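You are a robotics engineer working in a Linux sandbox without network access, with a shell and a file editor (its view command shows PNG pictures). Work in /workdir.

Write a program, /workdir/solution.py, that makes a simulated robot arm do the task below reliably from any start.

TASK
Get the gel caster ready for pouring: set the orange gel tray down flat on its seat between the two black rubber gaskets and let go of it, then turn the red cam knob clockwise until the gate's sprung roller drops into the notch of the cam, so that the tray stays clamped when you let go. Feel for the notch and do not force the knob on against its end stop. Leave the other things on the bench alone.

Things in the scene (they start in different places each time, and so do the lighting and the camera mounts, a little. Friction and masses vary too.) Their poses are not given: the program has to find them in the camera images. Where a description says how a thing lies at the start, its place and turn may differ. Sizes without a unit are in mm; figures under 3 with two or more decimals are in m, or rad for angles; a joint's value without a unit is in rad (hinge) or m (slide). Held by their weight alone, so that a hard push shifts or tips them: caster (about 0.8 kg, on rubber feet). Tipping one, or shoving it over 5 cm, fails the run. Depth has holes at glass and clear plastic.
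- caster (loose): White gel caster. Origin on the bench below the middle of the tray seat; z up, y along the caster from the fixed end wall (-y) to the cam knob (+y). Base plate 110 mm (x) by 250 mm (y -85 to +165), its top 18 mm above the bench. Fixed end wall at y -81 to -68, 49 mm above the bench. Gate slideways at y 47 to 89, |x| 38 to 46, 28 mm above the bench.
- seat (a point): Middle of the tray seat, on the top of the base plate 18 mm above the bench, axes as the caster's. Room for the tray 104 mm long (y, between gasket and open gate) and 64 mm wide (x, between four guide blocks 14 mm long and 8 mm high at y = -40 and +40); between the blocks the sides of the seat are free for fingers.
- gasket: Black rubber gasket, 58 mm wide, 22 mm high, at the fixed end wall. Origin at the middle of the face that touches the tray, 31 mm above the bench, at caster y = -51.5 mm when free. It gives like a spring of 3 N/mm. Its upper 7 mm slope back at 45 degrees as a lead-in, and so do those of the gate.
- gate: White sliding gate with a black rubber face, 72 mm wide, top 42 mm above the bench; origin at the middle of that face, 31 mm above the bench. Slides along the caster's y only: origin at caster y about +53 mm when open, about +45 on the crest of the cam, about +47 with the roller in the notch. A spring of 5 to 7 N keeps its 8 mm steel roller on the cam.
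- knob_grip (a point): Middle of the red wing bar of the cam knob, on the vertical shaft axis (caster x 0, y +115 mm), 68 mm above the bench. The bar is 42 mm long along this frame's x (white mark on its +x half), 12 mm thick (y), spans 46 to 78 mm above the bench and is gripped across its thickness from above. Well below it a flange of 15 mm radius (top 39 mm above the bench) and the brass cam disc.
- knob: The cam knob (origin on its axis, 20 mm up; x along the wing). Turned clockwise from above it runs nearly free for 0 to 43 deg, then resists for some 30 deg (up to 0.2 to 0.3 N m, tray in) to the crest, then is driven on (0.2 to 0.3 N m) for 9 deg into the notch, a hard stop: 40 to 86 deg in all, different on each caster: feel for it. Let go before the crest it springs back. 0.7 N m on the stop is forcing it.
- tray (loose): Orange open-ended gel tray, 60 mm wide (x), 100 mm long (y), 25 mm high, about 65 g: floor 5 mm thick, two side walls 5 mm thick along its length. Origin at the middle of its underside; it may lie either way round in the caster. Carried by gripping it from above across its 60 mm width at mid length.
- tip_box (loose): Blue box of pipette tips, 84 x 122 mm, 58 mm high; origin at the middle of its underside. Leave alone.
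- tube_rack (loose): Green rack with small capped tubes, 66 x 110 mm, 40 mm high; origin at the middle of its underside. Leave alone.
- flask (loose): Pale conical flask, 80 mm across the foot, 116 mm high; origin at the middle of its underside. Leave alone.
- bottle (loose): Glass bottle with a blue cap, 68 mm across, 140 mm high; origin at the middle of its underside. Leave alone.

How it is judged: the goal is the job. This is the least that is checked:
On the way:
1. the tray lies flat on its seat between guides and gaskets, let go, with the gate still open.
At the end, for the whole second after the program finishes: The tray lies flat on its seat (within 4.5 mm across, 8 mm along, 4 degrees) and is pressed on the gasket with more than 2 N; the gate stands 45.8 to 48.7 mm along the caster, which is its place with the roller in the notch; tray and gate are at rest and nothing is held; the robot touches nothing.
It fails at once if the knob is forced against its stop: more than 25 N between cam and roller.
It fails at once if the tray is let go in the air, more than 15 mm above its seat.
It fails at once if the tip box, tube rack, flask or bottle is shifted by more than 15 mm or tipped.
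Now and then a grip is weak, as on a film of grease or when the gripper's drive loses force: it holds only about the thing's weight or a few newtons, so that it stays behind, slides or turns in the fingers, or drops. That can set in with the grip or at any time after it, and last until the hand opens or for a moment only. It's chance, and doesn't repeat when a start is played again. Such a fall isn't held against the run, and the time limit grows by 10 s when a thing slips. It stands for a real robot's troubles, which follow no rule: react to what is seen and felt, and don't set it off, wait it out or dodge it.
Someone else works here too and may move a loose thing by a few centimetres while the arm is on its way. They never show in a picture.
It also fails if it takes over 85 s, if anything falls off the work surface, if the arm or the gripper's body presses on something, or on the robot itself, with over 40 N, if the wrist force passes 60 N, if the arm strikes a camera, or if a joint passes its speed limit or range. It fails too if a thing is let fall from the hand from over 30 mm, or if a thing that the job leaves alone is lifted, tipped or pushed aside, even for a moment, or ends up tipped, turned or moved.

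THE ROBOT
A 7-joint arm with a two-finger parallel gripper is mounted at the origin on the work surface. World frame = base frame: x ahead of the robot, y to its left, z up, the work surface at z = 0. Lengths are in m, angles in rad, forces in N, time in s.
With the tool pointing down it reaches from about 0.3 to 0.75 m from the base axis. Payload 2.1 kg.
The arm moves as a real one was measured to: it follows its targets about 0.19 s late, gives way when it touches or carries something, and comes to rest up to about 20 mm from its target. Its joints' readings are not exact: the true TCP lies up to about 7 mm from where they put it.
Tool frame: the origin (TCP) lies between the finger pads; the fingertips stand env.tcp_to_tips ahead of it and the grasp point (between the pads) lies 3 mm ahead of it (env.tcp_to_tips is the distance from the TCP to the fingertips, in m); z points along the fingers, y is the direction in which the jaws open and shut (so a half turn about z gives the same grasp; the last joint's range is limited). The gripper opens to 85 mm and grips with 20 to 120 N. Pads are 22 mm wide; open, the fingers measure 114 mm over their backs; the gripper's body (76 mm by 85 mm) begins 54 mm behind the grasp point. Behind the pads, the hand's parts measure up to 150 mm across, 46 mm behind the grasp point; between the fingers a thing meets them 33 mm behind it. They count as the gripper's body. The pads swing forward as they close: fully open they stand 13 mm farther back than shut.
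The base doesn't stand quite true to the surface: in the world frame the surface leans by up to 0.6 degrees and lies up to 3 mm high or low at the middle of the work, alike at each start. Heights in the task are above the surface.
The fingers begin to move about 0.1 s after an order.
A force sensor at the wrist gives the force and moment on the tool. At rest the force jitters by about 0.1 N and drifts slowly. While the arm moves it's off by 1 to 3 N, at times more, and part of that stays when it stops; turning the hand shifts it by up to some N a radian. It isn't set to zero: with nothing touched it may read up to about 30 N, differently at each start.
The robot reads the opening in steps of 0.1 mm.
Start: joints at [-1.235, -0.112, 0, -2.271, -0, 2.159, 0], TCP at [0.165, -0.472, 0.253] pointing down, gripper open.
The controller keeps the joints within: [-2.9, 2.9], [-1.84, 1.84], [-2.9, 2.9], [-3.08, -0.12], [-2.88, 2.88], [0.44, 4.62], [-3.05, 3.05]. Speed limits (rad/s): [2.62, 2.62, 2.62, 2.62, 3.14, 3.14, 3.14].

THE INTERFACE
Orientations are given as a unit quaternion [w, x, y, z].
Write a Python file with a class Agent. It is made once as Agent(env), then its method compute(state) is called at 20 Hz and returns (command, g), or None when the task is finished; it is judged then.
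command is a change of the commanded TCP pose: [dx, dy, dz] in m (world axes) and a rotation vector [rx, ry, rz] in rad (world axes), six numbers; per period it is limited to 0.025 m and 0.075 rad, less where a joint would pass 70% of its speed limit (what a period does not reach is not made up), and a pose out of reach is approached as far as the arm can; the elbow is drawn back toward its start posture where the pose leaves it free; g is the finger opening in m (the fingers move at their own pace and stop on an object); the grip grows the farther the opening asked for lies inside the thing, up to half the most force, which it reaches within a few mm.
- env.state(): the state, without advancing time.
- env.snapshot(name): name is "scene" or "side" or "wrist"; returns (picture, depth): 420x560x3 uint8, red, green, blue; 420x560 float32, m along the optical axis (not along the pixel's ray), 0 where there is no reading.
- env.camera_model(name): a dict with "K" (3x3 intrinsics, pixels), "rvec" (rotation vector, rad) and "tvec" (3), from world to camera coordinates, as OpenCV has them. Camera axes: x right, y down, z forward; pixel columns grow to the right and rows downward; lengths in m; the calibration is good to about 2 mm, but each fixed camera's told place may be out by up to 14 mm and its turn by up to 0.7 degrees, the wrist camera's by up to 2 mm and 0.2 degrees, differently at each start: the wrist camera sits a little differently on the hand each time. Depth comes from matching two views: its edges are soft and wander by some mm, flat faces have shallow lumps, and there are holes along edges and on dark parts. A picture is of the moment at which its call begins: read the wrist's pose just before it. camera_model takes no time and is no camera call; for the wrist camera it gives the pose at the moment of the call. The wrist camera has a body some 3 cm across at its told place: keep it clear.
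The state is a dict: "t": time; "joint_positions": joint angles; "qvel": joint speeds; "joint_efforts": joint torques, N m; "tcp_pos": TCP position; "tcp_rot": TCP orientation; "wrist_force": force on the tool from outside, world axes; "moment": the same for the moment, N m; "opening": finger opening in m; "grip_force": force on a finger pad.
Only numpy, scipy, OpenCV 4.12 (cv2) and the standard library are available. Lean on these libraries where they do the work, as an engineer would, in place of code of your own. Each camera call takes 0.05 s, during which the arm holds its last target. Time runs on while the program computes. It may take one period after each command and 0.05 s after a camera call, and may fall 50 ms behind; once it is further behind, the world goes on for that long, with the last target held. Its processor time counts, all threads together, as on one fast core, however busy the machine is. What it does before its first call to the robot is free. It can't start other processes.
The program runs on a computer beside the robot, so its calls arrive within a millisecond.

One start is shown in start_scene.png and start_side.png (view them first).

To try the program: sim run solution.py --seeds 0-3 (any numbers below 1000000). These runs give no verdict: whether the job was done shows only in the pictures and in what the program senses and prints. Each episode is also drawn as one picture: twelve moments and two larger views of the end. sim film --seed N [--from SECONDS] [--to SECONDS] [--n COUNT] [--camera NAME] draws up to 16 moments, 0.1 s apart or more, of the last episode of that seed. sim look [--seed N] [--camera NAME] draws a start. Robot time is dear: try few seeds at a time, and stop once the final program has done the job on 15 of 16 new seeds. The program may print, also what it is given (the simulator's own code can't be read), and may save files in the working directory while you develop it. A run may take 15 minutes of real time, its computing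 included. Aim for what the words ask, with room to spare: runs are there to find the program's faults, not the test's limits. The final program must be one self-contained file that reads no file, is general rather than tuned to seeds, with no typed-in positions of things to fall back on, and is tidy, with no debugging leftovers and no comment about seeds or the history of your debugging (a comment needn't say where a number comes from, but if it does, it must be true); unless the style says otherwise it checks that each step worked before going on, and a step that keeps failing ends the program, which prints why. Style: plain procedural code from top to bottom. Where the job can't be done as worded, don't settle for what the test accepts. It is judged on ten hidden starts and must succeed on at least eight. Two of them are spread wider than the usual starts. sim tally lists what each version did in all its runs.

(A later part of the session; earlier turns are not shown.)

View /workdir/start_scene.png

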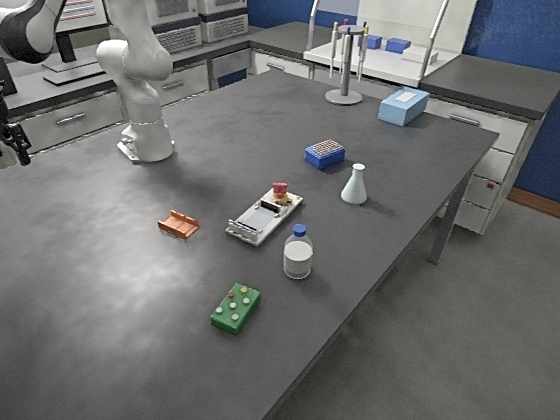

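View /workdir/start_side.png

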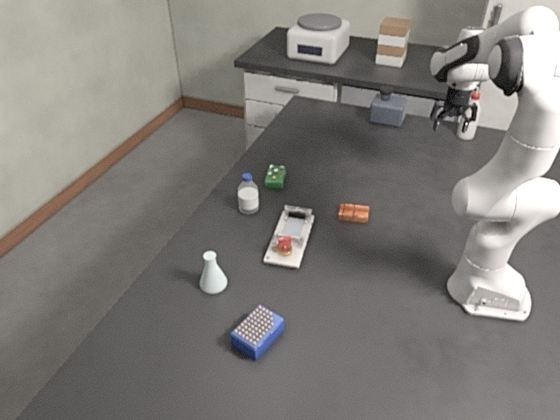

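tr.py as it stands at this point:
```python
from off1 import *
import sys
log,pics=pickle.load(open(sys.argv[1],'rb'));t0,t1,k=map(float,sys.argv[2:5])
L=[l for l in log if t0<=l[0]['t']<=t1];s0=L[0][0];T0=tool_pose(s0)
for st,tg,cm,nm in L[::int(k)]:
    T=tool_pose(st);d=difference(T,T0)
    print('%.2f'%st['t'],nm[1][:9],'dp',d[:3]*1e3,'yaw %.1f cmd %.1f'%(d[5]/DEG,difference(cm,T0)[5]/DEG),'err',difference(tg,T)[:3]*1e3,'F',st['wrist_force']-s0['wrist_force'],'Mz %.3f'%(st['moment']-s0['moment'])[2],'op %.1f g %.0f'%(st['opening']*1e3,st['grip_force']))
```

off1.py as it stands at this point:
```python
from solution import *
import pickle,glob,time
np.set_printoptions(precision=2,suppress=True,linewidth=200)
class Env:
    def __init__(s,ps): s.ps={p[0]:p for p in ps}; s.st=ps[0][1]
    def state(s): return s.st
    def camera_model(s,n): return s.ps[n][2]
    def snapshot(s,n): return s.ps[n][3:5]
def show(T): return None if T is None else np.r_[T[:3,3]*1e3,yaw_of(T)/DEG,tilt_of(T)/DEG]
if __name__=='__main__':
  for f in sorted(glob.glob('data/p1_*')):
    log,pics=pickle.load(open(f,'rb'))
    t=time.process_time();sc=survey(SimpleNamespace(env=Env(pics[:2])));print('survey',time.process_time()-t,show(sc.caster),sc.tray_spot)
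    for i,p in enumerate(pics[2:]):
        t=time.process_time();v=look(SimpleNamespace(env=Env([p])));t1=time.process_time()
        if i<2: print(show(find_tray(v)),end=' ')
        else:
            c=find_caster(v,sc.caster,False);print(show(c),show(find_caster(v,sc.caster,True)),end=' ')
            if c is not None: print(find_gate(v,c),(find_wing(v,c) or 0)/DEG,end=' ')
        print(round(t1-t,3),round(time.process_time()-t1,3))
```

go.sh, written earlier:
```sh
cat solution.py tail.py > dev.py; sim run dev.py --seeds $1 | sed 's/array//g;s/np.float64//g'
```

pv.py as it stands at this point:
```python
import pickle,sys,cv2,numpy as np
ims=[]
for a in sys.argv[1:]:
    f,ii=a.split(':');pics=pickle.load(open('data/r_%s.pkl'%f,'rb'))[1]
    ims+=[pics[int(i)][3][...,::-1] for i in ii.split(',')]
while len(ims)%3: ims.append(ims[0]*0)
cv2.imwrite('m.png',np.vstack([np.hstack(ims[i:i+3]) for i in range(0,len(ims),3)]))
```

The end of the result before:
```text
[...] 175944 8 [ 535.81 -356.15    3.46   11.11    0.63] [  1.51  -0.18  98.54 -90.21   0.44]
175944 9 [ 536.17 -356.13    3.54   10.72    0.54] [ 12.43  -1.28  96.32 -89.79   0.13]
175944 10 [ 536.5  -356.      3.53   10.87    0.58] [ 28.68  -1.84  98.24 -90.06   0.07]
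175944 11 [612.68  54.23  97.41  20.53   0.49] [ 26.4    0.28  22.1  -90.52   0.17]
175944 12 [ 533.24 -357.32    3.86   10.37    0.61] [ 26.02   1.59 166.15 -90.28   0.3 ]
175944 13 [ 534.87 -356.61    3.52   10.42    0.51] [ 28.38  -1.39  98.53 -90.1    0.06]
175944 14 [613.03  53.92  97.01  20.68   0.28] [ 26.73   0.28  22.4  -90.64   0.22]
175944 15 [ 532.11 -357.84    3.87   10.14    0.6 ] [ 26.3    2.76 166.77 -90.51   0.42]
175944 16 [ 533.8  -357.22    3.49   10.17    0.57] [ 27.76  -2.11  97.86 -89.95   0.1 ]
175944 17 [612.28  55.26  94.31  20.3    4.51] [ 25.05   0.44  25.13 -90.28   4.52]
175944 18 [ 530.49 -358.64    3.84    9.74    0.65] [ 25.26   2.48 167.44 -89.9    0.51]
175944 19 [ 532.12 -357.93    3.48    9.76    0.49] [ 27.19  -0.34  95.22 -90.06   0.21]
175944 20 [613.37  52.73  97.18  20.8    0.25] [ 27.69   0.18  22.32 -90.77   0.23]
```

```bash
cd /workdir; sh go.sh 2,3,5,6,7,8 2>&1 | grep -v -e find_wing -e 'set_fingers (75' -e 'set_fingers (40' -e drawn | cut -c1-170
```

```text
seed 2: ran (36.28 s, 0.62 s of it while the program computed)
  peaks (forces smoothed over 0.04 s; joint_speed as a share of its limit): {'wrist_N': 8.29, 'joint_speed': 0.34}; upsets: ['tray was moved 19 mm at 2.3 s']
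  printed:
      4.2 #2 find_tray (([ 581.2, -287.8,    3.5,  -36.9,    0.6]), 'hand', ([ 30.9, -11.1, 166.9, -34.4,   0.6]))
      6.3 #3 find_tray (([ 579.1, -287.7,    3.3,  -36.7,    0.5]), 'hand', ([  0.3,   2.3,  97.3, -90.8,   0.3]))
      7.8 lower (False, ([-1.1,  1.1,  1.1,  0.5,  0.1, -0.7]))
      8.6 set_fingers (58.7, 68.7)
     12.2 #4 find_tray (([564.7, -12.2,  98.5,  -9.4,   0.4]), 'hand', ([ -1.1,  -1.2,  21.8, -90.3,   0. ]))
     12.2 #4 find_caster [554.5 -25.1   2.7 -16.    0.6]
     14.1 #5 find_tray (([553.1, -23.1,  60.7, -16.1,   0.6]), 'hand', ([ -1.3,  -1.2,  21.8, -90.3,   0.1]))
     14.1 #5 find_caster [554.3 -24.1   2.4 -15.9   0.5]
     17.1 #6 find_tray (([555.3, -23.5,  20.5, -15.9,   0.6]), 'hand', ([ -1.2,  -1.4,  21.8, -90.3,   0.1]))
     17.1 #6 is_seated (np.True_, ([ 0.9,  0.7, 18.1,  0. ,  0.1]))
     19.3 #7 find_caster [555.5 -25.9   3.2 -16.    0.6]
     19.3 #7 find_tray (([556.1, -25.5,  21.6, -16.4,   0.5]), 'hand', ([ 35. ,  -1.7, 131. , -89.2,   0.1]))
     19.3 #7 is_seated (np.True_, ([ 0.7,  0.5, 18.4, -0.4,  0.1]))
     23.4 #8 find_caster [556.2 -21.1   3.9 -16.    0.6]
     23.4 #8 camera_offset [ 2.2 -1.6]
     25.2 lower (False, ([-0.1, -0.1,  1. ,  0.4,  0.1,  1.6]))
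     26.0 set_fingers (11.0, 60.0)
     31.4 feel_for_notch True
     34.8 #9 find_caster [555.3 -26.2   3.2 -16.1   0.5]
     34.8 #9 find_gate 47.6
     34.8 #9 find_tray (([555.8, -28.2,  21.6, -16.2,   0.5]), 'hand', ([ 41. ,  -3.3, 132.6, -90.5,   0.2]))
     34.8 #9 is_seated (np.True_, ([ 1.2, -1.8, 18.3, -0.1,  0.1]))
    done: the tray is seated and clamped
    data/r_180176.pkl
seed 3: ran (36.03 s, 0.68 s of it while the program computed)
  peaks (forces smoothed over 0.04 s; joint_speed as a share of its limit): {'wrist_N': 10.11, 'joint_speed': 0.34}; upsets: ['tray was moved 25 mm at 1.3 s']
  printed:
      2.7 #2 find_tray (([ 392. , -250.8,    2. ,  -48.5,    0.5]), 'hand', ([-16. ,   7. , 167.4, -22.4,   0.6]))
      5.0 #3 find_tray (([ 391.6, -250.3,    1.6,  -48.5,    0.3]), 'hand', ([ -0.4,   0.8,  96.6, -90.8,   0.4]))
      6.4 lower (False, ([-0.5,  0.8,  2.7, -0.3, -1.2, -3. ]))
      7.3 set_fingers (58.7, 68.1)
     11.3 #4 find_tray (([435.7,  31.7,  96.9,   0.6,   0.3]), 'hand', ([ -1.3,  -0.8,  22.5, -90.3,   0.4]))
     11.3 #4 find_caster [438.   26.5   2.    3.7   0.5]
     12.4 #5 find_tray (([438.2,  28.2,  59. ,   3.4,   0.6]), 'hand', ([ -1.4,  -0.9,  22.5, -90.3,   0.3]))
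     12.4 #5 find_caster [438.1  27.1   1.8   3.8   0.4]
     16.0 #6 find_tray (([439.2,  26.8,  19.8,   3.8,   0.4]), 'hand', ([ -0.1,  -1. ,  22.4, -90.3,   0.4]))
     16.0 #6 is_seated (np.True_, ([ 1. , -0.5, 18. ,  0. ,  0.1]))
     18.2 #7 find_caster [438.6  26.    2.6   3.9   0.5]
     18.2 #7 find_tray (([438.5,  26. ,  20.9,   3.6,   0.5]), 'hand', ([ 35.7,  -0.8, 131. , -89.5,   0.2]))
     18.2 #7 is_seated (np.True_, ([-0.1, -0.2, 18.3, -0.3,  0. ]))
     22.2 #8 find_caster [438.6  28.6   3.2   3.8   0.7]
     22.2 #8 camera_offset [ 1.3 -0.6]
     24.1 lower (False, ([-0.5,  0. ,  1.3,  0.6,  0.5,  0.9]))
     24.8 set_fingers (11.0, 59.3)
     31.4 feel_for_notch True
     34.5 #9 find_caster [438.7  25.8   2.5   3.8   0.5]
     34.5 #9 find_gate 47.4
     34.5 #9 find_tray (([439.2,  23.8,  20.9,   3.9,   0.5]), 'hand', ([ 38.8,  -2.1, 132.7, -90.8,   0.3]))
     34.5 #9 is_seated (np.True_, ([ 0.4, -2.2, 18.3,  0.1,  0.1]))
    done: the tray is seated and clamped
    data/r_180164.pkl
seed 5: ran (34.53 s, 0.63 s of it while the program computed)
  peaks (forces smoothed over 0.04 s; joint_speed as a share of its limit): {'wrist_N': 11.11, 'joint_speed': 0.34}
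  printed:
      2.3 #2 find_tray (([ 373.7, -317.5,   -0. ,   -1.3,    0.4]), 'hand', ([ -2.7,  -8.9, 169. , -69.6,   0.6]))
      3.6 #3 find_tray (([ 375.7, -318.2,   -0.2,   -1.2,    0.4]), 'hand', ([ -0.3,  -0.9,  93.9, -90.4,   0.3]))
      5.1 lower (False, ([-0.9,  0.2,  1.4,  1.4,  0. , -5.5]))
      5.9 set_fingers (58.8, 67.7)
      9.6 #4 find_tray (([487.1,   3.1,  97.1,  -9.8,   0.7]), 'hand', ([ -2. ,  -1.3,  21.8, -90.3,   0.3]))
      9.6 #4 find_caster [487.5  -0.5   0.6  -8.4   0.5]
     10.7 #5 find_tray (([488.7,   1.3,  57.2,  -8.5,   0.5]), 'hand', ([ -2.3,  -1.4,  21.8, -90.2,   0.3]))
     10.7 #5 find_caster [487.8   0.1   0.4  -8.2   0.5]
     13.9 #6 find_tray (([488.2,  -4.3,  18.6,  -8. ,   0.5]), 'hand', ([  3. ,  -1.6,  21.8, -90.3,   0.3]))
     13.9 #6 is_seated (np.True_, ([ 1.1, -4.4, 18.2,  0.2,  0.1]))
     16.0 #7 find_caster [488.1  -0.9   1.1  -8.1   0.5]
     16.0 #7 find_tray (([489.1,  -1.1,  19.5,  -8.5,   0.7]), 'hand', ([ 35.3,  -0.6, 131.3, -89.3,   0.3]))
     16.0 #7 is_seated (np.True_, ([ 1.1, -0.2, 18.4, -0.4,  0.2]))
     20.0 #8 find_caster [486.2   0.4   1.9  -8.2   0.6]
     20.0 #8 camera_offset [-0.  -1.2]
     21.8 lower (False, ([-0.3, -0.4,  1. ,  0.2,  0.2,  2.1]))
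     22.7 set_fingers (11.0, 59.7)
     30.4 feel_for_notch False
    the notch was not felt
     33.0 #9 find_caster [447.5   5.4   0.9 -30.4   0.5]
     33.0 #9 find_gate 47.2
     33.0 #9 find_tray (([447.7,   2.7,  19.3, -30.3,   0.5]), 'hand', ([ 36.8,  35.9, 132.9, -68.6,   0.3]))
     33.0 #9 is_seated (np.True_, ([ 1.7, -2.4, 18.4,  0.1,  0.2]))
    done: the tray is seated and clamped
    data/r_180155.pkl
seed 6: ran (37.87 s, 0.62 s of it while the program computed)
  peaks (forces smoothed over 0.04 s; joint_speed as a share of its limit): {'wrist_N': 9.74, 'joint_speed': 0.34}
  printed:
      3.3 #2 find_tray (([ 479.6, -318.2,    2.8,  -66.4,    0.6]), 'hand', ([  1.9,  14.2, 164.8,  -4.4,   0.1]))
      6.0 #3 find_tray (([ 479.9, -317.1,    2.7,  -65.4,    0.3]), 'hand', ([ -0.5,   1.2,  96.7, -91.8,   0.3]))
      7.5 lower (False, ([-0.1,  0.7,  1.5,  0.9, -0.1, -1.5]))
      8.0 set_fingers (58.7, 68.1)
     11.9 #4 find_tray (([526.9,  21.7,  98. ,  -9.2,   0.8]), 'hand', ([ -0.5,  -1.2,  21.5, -90.2,   0.2]))
     11.9 #4 find_caster [528.9  11.5   2.6  -4.7   0.6]
     13.9 #5 find_tray (([529.7,  12. ,  61.2,  -4.5,   0.9]), 'hand', ([ -0.7,  -1.2,  21.5, -90.2,   0.2]))
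     13.9 #5 find_caster [529.1  12.3   2.6  -4.6   0.5]
     17.8 #6 find_tray (([530. ,  12.7,  21. ,  -4.4,   0.5]), 'hand', ([ -0.2,  -1.4,  21.5, -90.3,   0.1]))
     17.8 #6 is_seated (np.True_, ([ 0.9,  0.3, 18.4,  0.1,  0.1]))
     19.9 #7 find_caster [529.5  11.4   3.1  -4.4   0.6]
     19.9 #7 find_tray (([530.3,  10.5,  21.5,  -4.7,   0.4]), 'hand', ([ 35.6,  -2.2, 130.7, -89.5,   0. ]))
     19.9 #7 is_seated (np.True_, ([ 1. , -1. , 18.4, -0.3,  0.1]))
     24.2 #8 find_caster [529.8  14.6   4.   -4.6   0.8]
     24.2 #8 camera_offset [ 1.7 -0.8]
     26.0 lower (False, ([-0.2, -0. ,  0.9, -0.6, -0.2,  0.4]))
     26.8 set_fingers (11.0, 59.8)
     33.1 feel_for_notch True
     36.4 #9 find_caster [528.7  10.6   3.1  -4.9   0.5]
     36.4 #9 find_gate 47.0
     36.4 #9 find_tray (([529.7,   7.7,  21.5,  -5. ,   0.4]), 'hand', ([ 41.5,  -2.8, 132.8, -90.4,   0.3]))
     36.4 #9 is_seated (np.True_, ([ 1.3, -3. , 18.4, -0.1,  0.1]))
    done: the tray is seated and clamped
    data/r_180189.pkl
seed 7: ran (34.51 s, 0.66 s of it while the program computed)
  peaks (forces smoothed over 0.04 s; joint_speed as a share of its limit): {'wrist_N': 9.94, 'joint_speed': 0.34}
  printed:
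      2.6 #2 find_tray (([ 449.7, -316. ,    2.3,   -2.5,    0.6]), 'hand', ([ 13.9,  -5.6, 165.8, -68.5,   0.7]))
      3.7 #3 find_tray (([ 449.8, -315.7,    2.1,   -2.5,    0.5]), 'hand', ([ -2. ,   0.5,  96.3, -90. ,   0.3]))
      5.1 lower (False, ([ 0.2,  0.5,  0.9,  2.5,  1.1, -1.5]))
      5.6 set_fingers (58.7, 68.1)
     10.2 #4 find_tray (([477. , 106.4,  97. , -10. ,   0.5]), 'hand', ([ -1.7,  -0.4,  22.1, -90.3,   0.3]))
     10.2 #4 find_caster [472.   92.9   2.2 -10.5   0.6]
     11.3 #5 find_tray (([472.2,  94.6,  60.1, -10.4,   0.6]), 'hand', ([ -1.8,  -0.4,  22. , -90.3,   0.3]))
     11.3 #5 find_caster [471.9  93.7   1.9 -10.4   0.6]
     14.8 #6 find_tray (([472.6,  94.4,  20. , -10.4,   0.6]), 'hand', ([ -1.5,  -0.5,  22. , -90.2,   0.3]))
     14.8 #6 is_seated (np.True_, ([ 0.7,  0.6, 18.1,  0. ,  0.1]))
     16.9 #7 find_caster [472.5  92.8   2.7 -10.4   0.6]
     16.9 #7 find_tray (([472.6,  92.6,  21. , -10.8,   0.7]), 'hand', ([ 35.3,  -0.1, 131.2, -89.1,   0.1]))
     16.9 #7 is_seated (np.True_, ([ 0.3, -0.3, 18.3, -0.4,  0.1]))
     21.4 #8 find_caster [474.2  95.3   3.3 -10.4   0.7]
     21.4 #8 camera_offset [ 1.8 -0.1]
     23.2 lower (False, ([-0.7, -0.6,  1.1, -2.9, -0. ,  2.2]))
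     23.9 set_fingers (11.0, 60.2)
     29.5 feel_for_notch True
     33.0 #9 find_caster [472.5  92.6   2.7 -10.5   0.6]
     33.0 #9 find_gate 47.3
     33.0 #9 find_tray (([472.5,  90.4,  21. , -10.6,   0.6]), 'hand', ([ 40. ,  -1.7, 132.8, -90.8,   0.4]))
     33.0 #9 is_seated (np.True_, ([ 0.6, -2.3, 18.3, -0.1,  0. ]))
    done: the tray is seated and clamped
    data/r_180735.pkl
seed 8: ran (38.73 s, 0.58 s of it while the program computed)
  peaks (forces smoothed over 0.04 s; joint_speed as a share of its limit): {'wrist_N': 8.94, 'joint_speed': 0.33}; upsets: ['tray was moved 16 mm at 1.8 s']
  printed:
      3.0 #2 find_tray (([ 465.9, -378.4,    1.9,  -59.3,    0.5]), 'hand', ([-12.8,   4.1, 165.6, -11.5,   0.2]))
      5.6 #3 find_tray (([ 463.9, -375.9,    1.9,  -59.4,    0.5]), 'hand', ([  0.8,   3.3,  96.6, -90.7,   0.2]))
      7.0 lower (False, ([-0.2, -0.2,  0.6,  0.8,  2.3, -1.1]))
      7.6 set_fingers (58.7, 68.2)
     12.2 #4 find_tray (([503.5,  97. ,  97.5,  10.1,   1. ]), 'hand', ([ -0.6,   0.1,  21.8, -89.8,   0.2]))
     12.2 #4 find_caster [515.6 106.1   1.5  11.7   0.7]
     14.6 #5 find_tray (([516.3, 106.8,  58.5,  12. ,   0.9]), 'hand', ([ -0.7,   0.1,  21.8, -89.9,   0.2]))
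     14.6 #5 find_caster [515.9 107.1   1.7  12.    0.6]
     18.4 #6 find_tray (([517.3, 107.8,  20.5,  12.1,   0.7]), 'hand', ([ -0.2,  -0.1,  16.1, -90. ,   0.2]))
     18.4 #6 is_seated (np.True_, ([ 1.6,  0.3, 18.8,  0.1,  0.2]))
     20.7 #7 find_caster [516.4 106.1   2.1  12.    0.7]
     20.7 #7 find_tray (([518.3, 105.5,  20.6,  11.9,   0.6]), 'hand', ([ 37.7,  -3.2, 130.9, -89.6,   0.2]))
     20.7 #7 is_seated (np.True_, ([ 1.8, -1.2, 18.4, -0.1,  0.1]))
     24.9 #8 find_caster [517.2 109.3   2.7  11.9   0.6]
     24.9 #8 camera_offset [ 1.9 -0.1]
     26.7 lower (False, ([-0.2, -0. ,  1. ,  0.5,  0.2, -0.2]))
     27.5 set_fingers (11.0, 59.7)
     34.2 feel_for_notch True
     37.2 #9 find_caster [515.6 103.7   2.2  10.9   0.6]
     37.2 #9 find_gate 47.1
     37.2 #9 find_tray (([517.9, 101.1,  20.6,  10.8,   0.6]), 'hand', ([ 42.5,  -1. , 132.5, -89.4,   0.2]))
     37.2 #9 is_seated (np.True_, ([ 1.9, -3.2, 18.5, -0.1,  0.2]))
    done: the tray is seated and clamped
    data/r_180875.pkl
6 run
```

```bash
cd /workdir; python3 tr.py data/r_180155.pkl 22.0 31.2 3 | sed 's/err.*F/F/'; echo;  python3 tr.py data/r_180875.pkl 26.9 35 3| sed 's/err.*F/F/'
```

```bash
cd /workdir; cat > kp.py <<'E'
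from off1 import *
import sys
W=[]
for f in sys.argv[1:]:
    log=pickle.load(open('data/r_%s.pkl'%f,'rb'))[0]
    idx=[i for i,l in enumerate(log) if 'feel_for_notch' in l[3][:2]]
    if not idx: continue
    j=idx[0]
    while log[j][0]['opening']<.035:j-=1
    z=np.mean([np.r_[l[0]['wrist_force'],l[0]['moment']] for l in log[j-5:j]],0);T0=tool_pose(log[j][0])
    I=np.full((300,560,3),255,'uint8')
    for m in np.arange(-.3,.51,.1): cv2.line(I,(0,int(180-m*350)),(560,int(180-m*350)),(0,0,0) if abs(m)<.01 else (210,210,210))
    for a in range(0,100,10): cv2.line(I,(10+a*6,0),(10+a*6,300),(210,210,210))
    for i in idx:
        st=log[i][0];a=-difference(tool_pose(st),T0)[5]/DEG;w=np.r_[st['wrist_force'],st['moment']]-z
        for val,c in((w[5],(0,0,255)),(w[2]/30,(255,0,0)),(np.hypot(w[0],w[1])/30,(0,160,0))):cv2.circle(I,(int(10+a*6),int(180-val*350)),1,c,-1)
    cv2.putText(I,f,(5,15),0,.5,(0,0,0));W.append(I)
while len(W)%3:W.append(W[0]*0)
cv2.imwrite('m.png',np.vstack([np.hstack(W[i:i+3]) for i in range(0,len(W),3)]))
E
python3 kp.py 177962 178032 177951 180176 180164 180155 180189 180735 180875
```

View /workdir/m.png

```text
22.03 turn_knob dp [0. 0. 0.] yaw 0.0 cmd -0.3 F [0. 0. 0.] Mz 0.000 op 40.0 g 0
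22.18 turn_knob dp [-0.07  0.27 -0.01] yaw 0.0 cmd -0.3 F [ 0.31  0.2  -0.22] Mz -0.010 op 40.0 g 0
22.33 set_finge dp [-0.13  0.55 -0.01] yaw 0.1 cmd -0.3 F [ 0.11  0.49 -0.2 ] Mz -0.005 op 40.0 g 0
22.48 set_finge dp [-0.12  0.5  -0.02] yaw 0.1 cmd -0.3 F [ 0.12  0.32 -0.2 ] Mz 0.008 op 26.8 g 0
22.63 set_finge dp [-0.13  0.62  0.13] yaw 0.1 cmd -0.3 F [-0.44  0.53  2.33] Mz -0.020 op 11.0 g 60
22.78 g dp [-0.13  0.63  0.12] yaw 0.2 cmd -1.0 F [-0.61  0.61  1.25] Mz -0.019 op 11.0 g 60
22.93 g dp [-0.14  0.64  0.12] yaw -0.1 cmd -2.9 F [-0.93  0.63  1.63] Mz 0.034 op 11.0 g 60
23.08 g dp [-0.17  0.71  0.1 ] yaw -1.5 cmd -4.9 F [-0.66  0.36  2.03] Mz 0.036 op 11.0 g 60
23.23 g dp [-0.19  0.79  0.08] yaw -3.3 cmd -6.8 F [-1.63  0.17  3.46] Mz 0.035 op 11.0 g 60
23.38 g dp [-0.21  0.88  0.08] yaw -5.2 cmd -8.8 F [-1.69  0.28  3.96] Mz 0.024 op 11.0 g 60
23.53 g dp [-0.23  0.96  0.09] yaw -7.1 cmd -10.7 F [-1.79  0.92  3.15] Mz 0.032 op 11.0 g 60
23.68 g dp [-0.24  1.04  0.1 ] yaw -9.0 cmd -12.7 F [-2.34  0.33  3.08] Mz 0.013 op 11.0 g 60
23.83 g dp [-0.26  1.12  0.1 ] yaw -10.9 cmd -14.6 F [-1.41  0.67  2.87] Mz 0.016 op 11.0 g 60
23.98 g dp [-0.27  1.2   0.11] yaw -12.8 cmd -16.6 F [-2.16  0.86  3.07] Mz -0.026 op 11.0 g 60
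24.13 g dp [-0.29  1.28  0.11] yaw -14.7 cmd -18.5 F [-2.45  0.5   3.03] Mz -0.019 op 11.0 g 60
24.28 g dp [-0.3   1.35  0.12] yaw -16.6 cmd -20.5 F [-1.79  1.14  3.01] Mz -0.011 op 11.0 g 60
24.43 g dp [-0.31  1.43  0.13] yaw -18.6 cmd -22.4 F [-1.72  1.84  2.63] Mz -0.048 op 11.0 g 60
24.58 g dp [-0.32  1.49  0.14] yaw -20.5 cmd -24.4 F [-1.67  1.22  1.75] Mz -0.058 op 11.0 g 60
24.73 g dp [-0.34  1.56  0.15] yaw -22.5 cmd -26.3 F [-1.17  1.46  1.53] Mz -0.053 op 11.0 g 60
24.88 g dp [-0.34  1.62  0.17] yaw -24.4 cmd -28.3 F [-0.67  1.3   1.  ] Mz -0.060 op 11.0 g 60
25.03 g dp [-0.35  1.69  0.18] yaw -26.3 cmd -30.2 F [-0.58  1.83  0.66] Mz -0.080 op 11.0 g 60
25.18 g dp [-0.36  1.75  0.19] yaw -28.3 cmd -32.2 F [ 0.25  1.6  -0.15] Mz -0.063 op 11.0 g 59
25.33 g dp [-0.37  1.81  0.21] yaw -30.2 cmd -34.1 F [ 0.15  2.29 -0.76] Mz -0.056 op 11.0 g 59
25.48 g dp [-0.38  1.87  0.22] yaw -32.1 cmd -36.1 F [ 0.22  2.17 -0.76] Mz -0.069 op 11.0 g 59
25.63 g dp [-0.39  1.93  0.22] yaw -34.1 cmd -38.0 F [ 0.12  2.37 -1.05] Mz -0.083 op 11.0 g 59
25.78 g dp [-0.41  1.99  0.21] yaw -36.0 cmd -40.0 F [ 0.33  2.03 -0.72] Mz -0.071 op 11.0 g 59
25.93 g dp [-0.43  2.05  0.21] yaw -37.9 cmd -41.9 F [ 0.21  2.61 -0.57] Mz -0.098 op 11.0 g 59
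26.08 g dp [-0.44  2.1   0.21] yaw -39.9 cmd -43.9 F [ 0.24  2.78 -0.22] Mz -0.075 op 11.0 g 59
26.23 g dp [-0.46  2.16  0.21] yaw -41.8 cmd -45.8 F [ 1.19  2.91 -0.47] Mz -0.084 op 11.0 g 60
26.38 g dp [-0.47  2.21  0.2 ] yaw -43.7 cmd -47.8 F [ 1.48  2.91 -0.07] Mz -0.097 op 11.0 g 60
26.53 g dp [-0.48  2.27  0.21] yaw -45.6 cmd -49.7 F [ 1.45  3.1  -0.04] Mz -0.065 op 11.0 g 60
26.68 g dp [-0.5   2.32  0.2 ] yaw -47.5 cmd -51.7 F [1.21 3.16 0.4 ] Mz -0.072 op 11.0 g 60
26.83 g dp [-0.51  2.37  0.21] yaw -49.4 cmd -53.6 F [1.44 3.01 0.28] Mz -0.048 op 11.0 g 60
26.98 g dp [-0.5   2.34  0.2 ] yaw -51.3 cmd -55.6 F [1.64 2.24 0.31] Mz -0.035 op 11.0 g 60
27.13 g dp [-0.33  1.5   0.16] yaw -53.2 cmd -57.5 F [1.76 1.94 1.58] Mz -0.020 op 11.0 g 60
27.28 g dp [-0.06  0.32  0.18] yaw -55.1 cmd -59.5 F [0.6  1.97 1.61] Mz 0.004 op 11.0 g 60
27.43 g dp [ 0.2 -0.8  0.2] yaw -57.1 cmd -61.4 F [1.08 1.56 1.19] Mz -0.023 op 11.0 g 60
27.58 g dp [ 0.3  -1.21  0.2 ] yaw -59.0 cmd -63.4 F [1.16 1.33 1.79] Mz -0.055 op 11.0 g 60
27.73 g dp [ 0.28 -1.15  0.2 ] yaw -61.1 cmd -65.3 F [1.43 1.23 1.54] Mz -0.135 op 11.0 g 60
27.88 g dp [ 0.27 -1.1   0.2 ] yaw -63.2 cmd -67.3 F [1.58 1.76 0.86] Mz -0.220 op 11.0 g 60
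28.03 g dp [ 0.26 -1.06  0.19] yaw -65.4 cmd -69.2 F [1.88 2.05 2.21] Mz -0.341 op 11.0 g 60
28.18 g dp [ 0.32 -1.03  0.15] yaw -67.6 cmd -71.2 F [2.01 2.29 1.25] Mz -0.428 op 11.0 g 60
28.33 g dp [ 0.38 -1.    0.14] yaw -69.7 cmd -73.1 F [2.46 2.08 1.72] Mz -0.459 op 11.0 g 60
28.48 g dp [ 0.43 -0.97  0.14] yaw -71.5 cmd -75.1 F [1.84 2.14 1.99] Mz -0.394 op 11.0 g 60
28.63 g dp [ 0.46 -0.95  0.15] yaw -73.3 cmd -77.0 F [1.78 2.56 1.99] Mz -0.317 op 11.0 g 60
28.78 g dp [ 0.51 -0.91  0.16] yaw -75.1 cmd -79.0 F [1.62 1.98 2.1 ] Mz -0.222 op 11.0 g 60
28.93 g dp [ 0.55 -0.89  0.19] yaw -76.7 cmd -80.9 F [1.53 1.69 2.38] Mz -0.038 op 11.0 g 60
29.08 g dp [ 0.71 -1.65  0.17] yaw -78.4 cmd -82.9 F [1.58 1.12 2.08] Mz -0.054 op 11.0 g 60
29.23 g dp [ 0.9  -2.46  0.18] yaw -80.3 cmd -84.8 F [1.72 1.54 3.4 ] Mz -0.053 op 11.0 g 60
29.38 g dp [ 1.02 -3.02  0.19] yaw -82.2 cmd -86.8 F [1.23 0.34 3.19] Mz -0.030 op 11.0 g 60
29.53 g dp [ 1.16 -3.42  0.23] yaw -84.1 cmd -88.7 F [1.97 0.56 3.01] Mz -0.028 op 11.0 g 60
29.68 g dp [ 1.26 -3.75  0.25] yaw -86.0 cmd -90.7 F [1.64 0.81 3.49] Mz -0.017 op 11.0 g 60
29.83 g dp [ 1.36 -4.01  0.28] yaw -87.9 cmd -92.6 F [1.06 0.21 3.65] Mz -0.024 op 11.0 g 60
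29.98 g dp [ 1.44 -4.25  0.31] yaw -89.9 cmd -94.6 F [2.2  0.35 3.75] Mz -0.034 op 11.0 g 60
30.13 g dp [ 1.53 -4.47  0.34] yaw -91.8 cmd -96.5 F [1.77 0.58 3.33] Mz -0.033 op 11.0 g 60
30.28 g dp [ 1.61 -4.68  0.36] yaw -93.7 cmd -98.5 F [1.89 0.68 3.62] Mz -0.027 op 11.0 g 60
30.43 g dp [ 1.68 -4.86  0.39] yaw -95.6 cmd -100.4 F [2.1  0.45 3.57] Mz -0.026 op 11.0 g 60
30.58 set_finge dp [ 1.71 -4.95  0.4 ] yaw -96.7 cmd -96.3 F [2.03 0.64 3.62] Mz -0.104 op 11.0 g 60
30.73 set_finge dp [ 0.24 -4.48 -2.24] yaw -96.5 cmd -96.3 F [ 1.18  2.71 -0.09] Mz -0.483 op 31.9 g 0
30.88 set_finge dp [-1.45 -3.82 -5.15] yaw -96.4 cmd -96.3 F [ 1.13  1.93 -0.23] Mz -0.501 op 40.0 g 0
31.03 move dp [-1.88 -3.44 -5.81] yaw -96.4 cmd -97.0 F [ 1.46  2.05 -0.29] Mz -0.501 op 40.0 g 0
31.18 move dp [-0.97 -3.85 -4.29] yaw -96.2 cmd -97.2 F [ 0.92  1.67 -1.57] Mz -0.492 op 40.0 g 0

26.93 turn_knob dp [0. 0. 0.] yaw 0.0 cmd 1.0 F [0. 0. 0.] Mz 0.000 op 40.0 g 0
27.08 set_finge dp [ 0.1  -0.26 -0.02] yaw 0.0 cmd 1.0 F [ 0.15 -0.52  0.26] Mz -0.030 op 40.0 g 0
27.23 set_finge dp [ 0.19 -0.46 -0.04] yaw 0.0 cmd 1.0 F [0.33 0.05 0.17] Mz 0.001 op 34.1 g 0
27.38 set_finge dp [ 0.02 -0.09 -0.04] yaw 0.1 cmd 1.0 F [ 1.77 -1.73  1.01] Mz -0.056 op 11.8 g 6
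27.53 g dp [ 0.16 -0.05  0.12] yaw 0.2 cmd 1.0 F [-0.42 -0.37  1.83] Mz -0.028 op 11.0 g 60
27.68 g dp [ 0.17 -0.08  0.11] yaw 0.2 cmd -0.9 F [-0.9   0.32  2.37] Mz -0.021 op 11.0 g 60
27.83 g dp [ 0.16 -0.09  0.09] yaw 0.0 cmd -2.9 F [-1.38  0.56  3.42] Mz 0.046 op 11.0 g 60
27.98 g dp [0.12 0.   0.08] yaw -1.2 cmd -4.8 F [-1.86  0.06  4.89] Mz 0.027 op 11.0 g 60
28.13 g dp [0.08 0.09 0.08] yaw -2.9 cmd -6.8 F [-2.15  0.09  4.44] Mz 0.032 op 11.0 g 60
28.28 g dp [0.04 0.18 0.09] yaw -4.8 cmd -8.7 F [-2.35 -0.04  4.19] Mz 0.032 op 11.0 g 60
28.43 g dp [-0.01  0.27  0.1 ] yaw -6.8 cmd -10.7 F [-2.31 -0.34  4.2 ] Mz 0.041 op 11.0 g 60
28.58 g dp [-0.04  0.35  0.11] yaw -8.7 cmd -12.6 F [-2.38 -0.45  4.16] Mz 0.033 op 11.0 g 60
28.73 g dp [-0.09  0.44  0.11] yaw -10.7 cmd -14.6 F [-2.77 -0.63  4.11] Mz 0.028 op 11.0 g 60
28.88 g dp [-0.13  0.53  0.11] yaw -12.6 cmd -16.5 F [-2.47 -0.89  4.35] Mz 0.035 op 11.0 g 60
29.03 g dp [-0.17  0.61  0.12] yaw -14.6 cmd -18.5 F [-2.01 -0.67  4.33] Mz 0.031 op 11.0 g 60
29.18 g dp [-0.21  0.7   0.13] yaw -16.5 cmd -20.4 F [-2.61 -0.28  3.87] Mz 0.030 op 11.0 g 60
29.33 g dp [-0.23  0.78  0.14] yaw -18.5 cmd -22.4 F [-2.55 -0.54  2.89] Mz 0.040 op 11.0 g 60
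29.48 g dp [-0.27  0.87  0.16] yaw -20.4 cmd -24.3 F [-2.64 -0.81  2.65] Mz 0.059 op 11.0 g 60
29.63 g dp [-0.3   0.95  0.18] yaw -22.4 cmd -26.3 F [-2.16 -0.64  2.23] Mz 0.050 op 11.0 g 60
29.78 g dp [-0.33  1.03  0.19] yaw -24.3 cmd -28.2 F [-2.21 -0.48  1.39] Mz 0.048 op 11.0 g 60
29.93 g dp [-0.36  1.12  0.21] yaw -26.2 cmd -30.2 F [-2.14 -0.3   1.07] Mz 0.061 op 11.0 g 60
30.08 g dp [-0.39  1.19  0.22] yaw -28.2 cmd -32.1 F [-1.98 -0.29  0.49] Mz 0.085 op 11.0 g 59
30.23 g dp [-0.43  1.26  0.23] yaw -30.1 cmd -34.1 F [-1.29 -0.27 -0.46] Mz 0.068 op 11.0 g 59
30.38 g dp [-0.47  1.34  0.22] yaw -32.0 cmd -36.0 F [-0.72  0.22 -0.58] Mz 0.075 op 11.0 g 59
30.53 g dp [-0.51  1.41  0.21] yaw -34.0 cmd -38.0 F [-0.78  0.26 -0.62] Mz 0.097 op 11.0 g 59
30.68 g dp [-0.55  1.48  0.19] yaw -35.9 cmd -39.9 F [-0.35  0.37 -0.57] Mz 0.110 op 11.0 g 59
30.83 g dp [-0.59  1.55  0.18] yaw -37.8 cmd -41.9 F [-0.26  0.47 -0.76] Mz 0.124 op 11.0 g 59
30.98 g dp [-0.63  1.61  0.16] yaw -39.7 cmd -43.8 F [ 0.18  0.4  -0.63] Mz 0.126 op 11.0 g 59
31.13 g dp [-0.67  1.68  0.15] yaw -41.7 cmd -45.8 F [ 0.43  0.49 -0.28] Mz 0.137 op 11.0 g 60
31.28 g dp [-0.69  1.75  0.13] yaw -43.6 cmd -47.7 F [0.63 0.63 0.3 ] Mz 0.155 op 11.0 g 60
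31.43 g dp [-0.7   1.82  0.12] yaw -45.5 cmd -49.7 F [0.72 0.09 0.08] Mz 0.182 op 11.0 g 60
31.58 g dp [-0.7   1.82  0.12] yaw -47.4 cmd -51.6 F [0.78 0.44 1.08] Mz 0.226 op 11.0 g 60
31.73 g dp [-0.62  1.67  0.12] yaw -49.2 cmd -53.6 F [-0.16 -0.08  1.56] Mz 0.262 op 11.0 g 60
31.88 g dp [-0.43  1.23  0.11] yaw -51.1 cmd -55.5 F [-0.91 -0.81  1.43] Mz 0.287 op 11.0 g 60
32.03 g dp [-0.24  0.81  0.11] yaw -53.0 cmd -57.5 F [-0.59 -0.35  2.14] Mz 0.266 op 11.0 g 60
32.18 g dp [-0.27  0.86  0.1 ] yaw -55.0 cmd -59.4 F [-0.21  0.17  1.63] Mz 0.210 op 11.0 g 60
32.33 g dp [-0.31  0.93  0.08] yaw -57.1 cmd -61.4 F [0.53 0.22 1.71] Mz 0.127 op 11.0 g 60
32.48 g dp [-0.33  0.99  0.07] yaw -59.3 cmd -62.9 F [-0.16  0.5   1.33] Mz 0.033 op 11.0 g 60
32.63 g dp [-0.32  1.04  0.06] yaw -61.1 cmd -63.5 F [-0.07  0.56  1.  ] Mz -0.058 op 11.0 g 60
32.78 g dp [-0.3   1.06  0.06] yaw -62.1 cmd -64.1 F [0.25 0.13 2.06] Mz -0.100 op 11.0 g 60
32.93 g dp [-0.29  1.07  0.05] yaw -62.9 cmd -64.7 F [-0.35  0.56  1.54] Mz -0.116 op 11.0 g 60
33.08 g dp [-0.28  1.08  0.05] yaw -63.5 cmd -65.3 F [-0.25  1.    1.92] Mz -0.129 op 11.0 g 60
33.23 g dp [-0.26  1.09  0.05] yaw -64.1 cmd -65.9 F [-0.43  1.15  2.19] Mz -0.099 op 11.0 g 60
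33.38 g dp [-0.24  1.1   0.04] yaw -64.7 cmd -66.5 F [-0.51  1.46  2.19] Mz -0.081 op 11.0 g 60
33.53 g dp [-0.23  1.11  0.04] yaw -65.3 cmd -67.1 F [-0.71  1.18  2.25] Mz -0.075 op 11.0 g 60
33.68 g dp [-0.21  1.12  0.04] yaw -65.9 cmd -67.7 F [-0.82  1.01  2.55] Mz -0.013 op 11.0 g 60
33.83 g dp [-0.2   1.15  0.04] yaw -66.4 cmd -68.3 F [-0.43  0.96  2.32] Mz -0.004 op 11.0 g 60
33.98 g dp [-0.19  1.18  0.04] yaw -66.9 cmd -68.9 F [-0.28  0.56  2.72] Mz 0.029 op 11.0 g 60
34.13 g dp [-0.18  1.2   0.04] yaw -67.5 cmd -69.5 F [-0.39  0.42  2.72] Mz 0.055 op 11.0 g 60
34.28 set_finge dp [-0.18  1.25  0.04] yaw -68.0 cmd -67.7 F [-0.52  0.34  2.64] Mz 0.041 op 11.0 g 60
34.43 set_finge dp [-0.81  0.59 -1.63] yaw -68.0 cmd -67.7 F [-1.58 -2.14  0.68] Mz -0.006 op 24.4 g 0
34.58 set_finge dp [-2.3  -0.84 -5.58] yaw -68.1 cmd -67.7 F [-1.78 -2.34  0.01] Mz -0.006 op 40.0 g 0
34.73 move dp [-2.81 -1.53 -7.09] yaw -68.1 cmd -66.9 F [-1.49 -2.11  0.01] Mz -0.015 op 40.0 g 0
34.88 move dp [-2.39 -2.18 -6.88] yaw -67.6 cmd -67.5 F [-2.2  -2.29 -0.48] Mz -0.017 op 40.0 g 0
```

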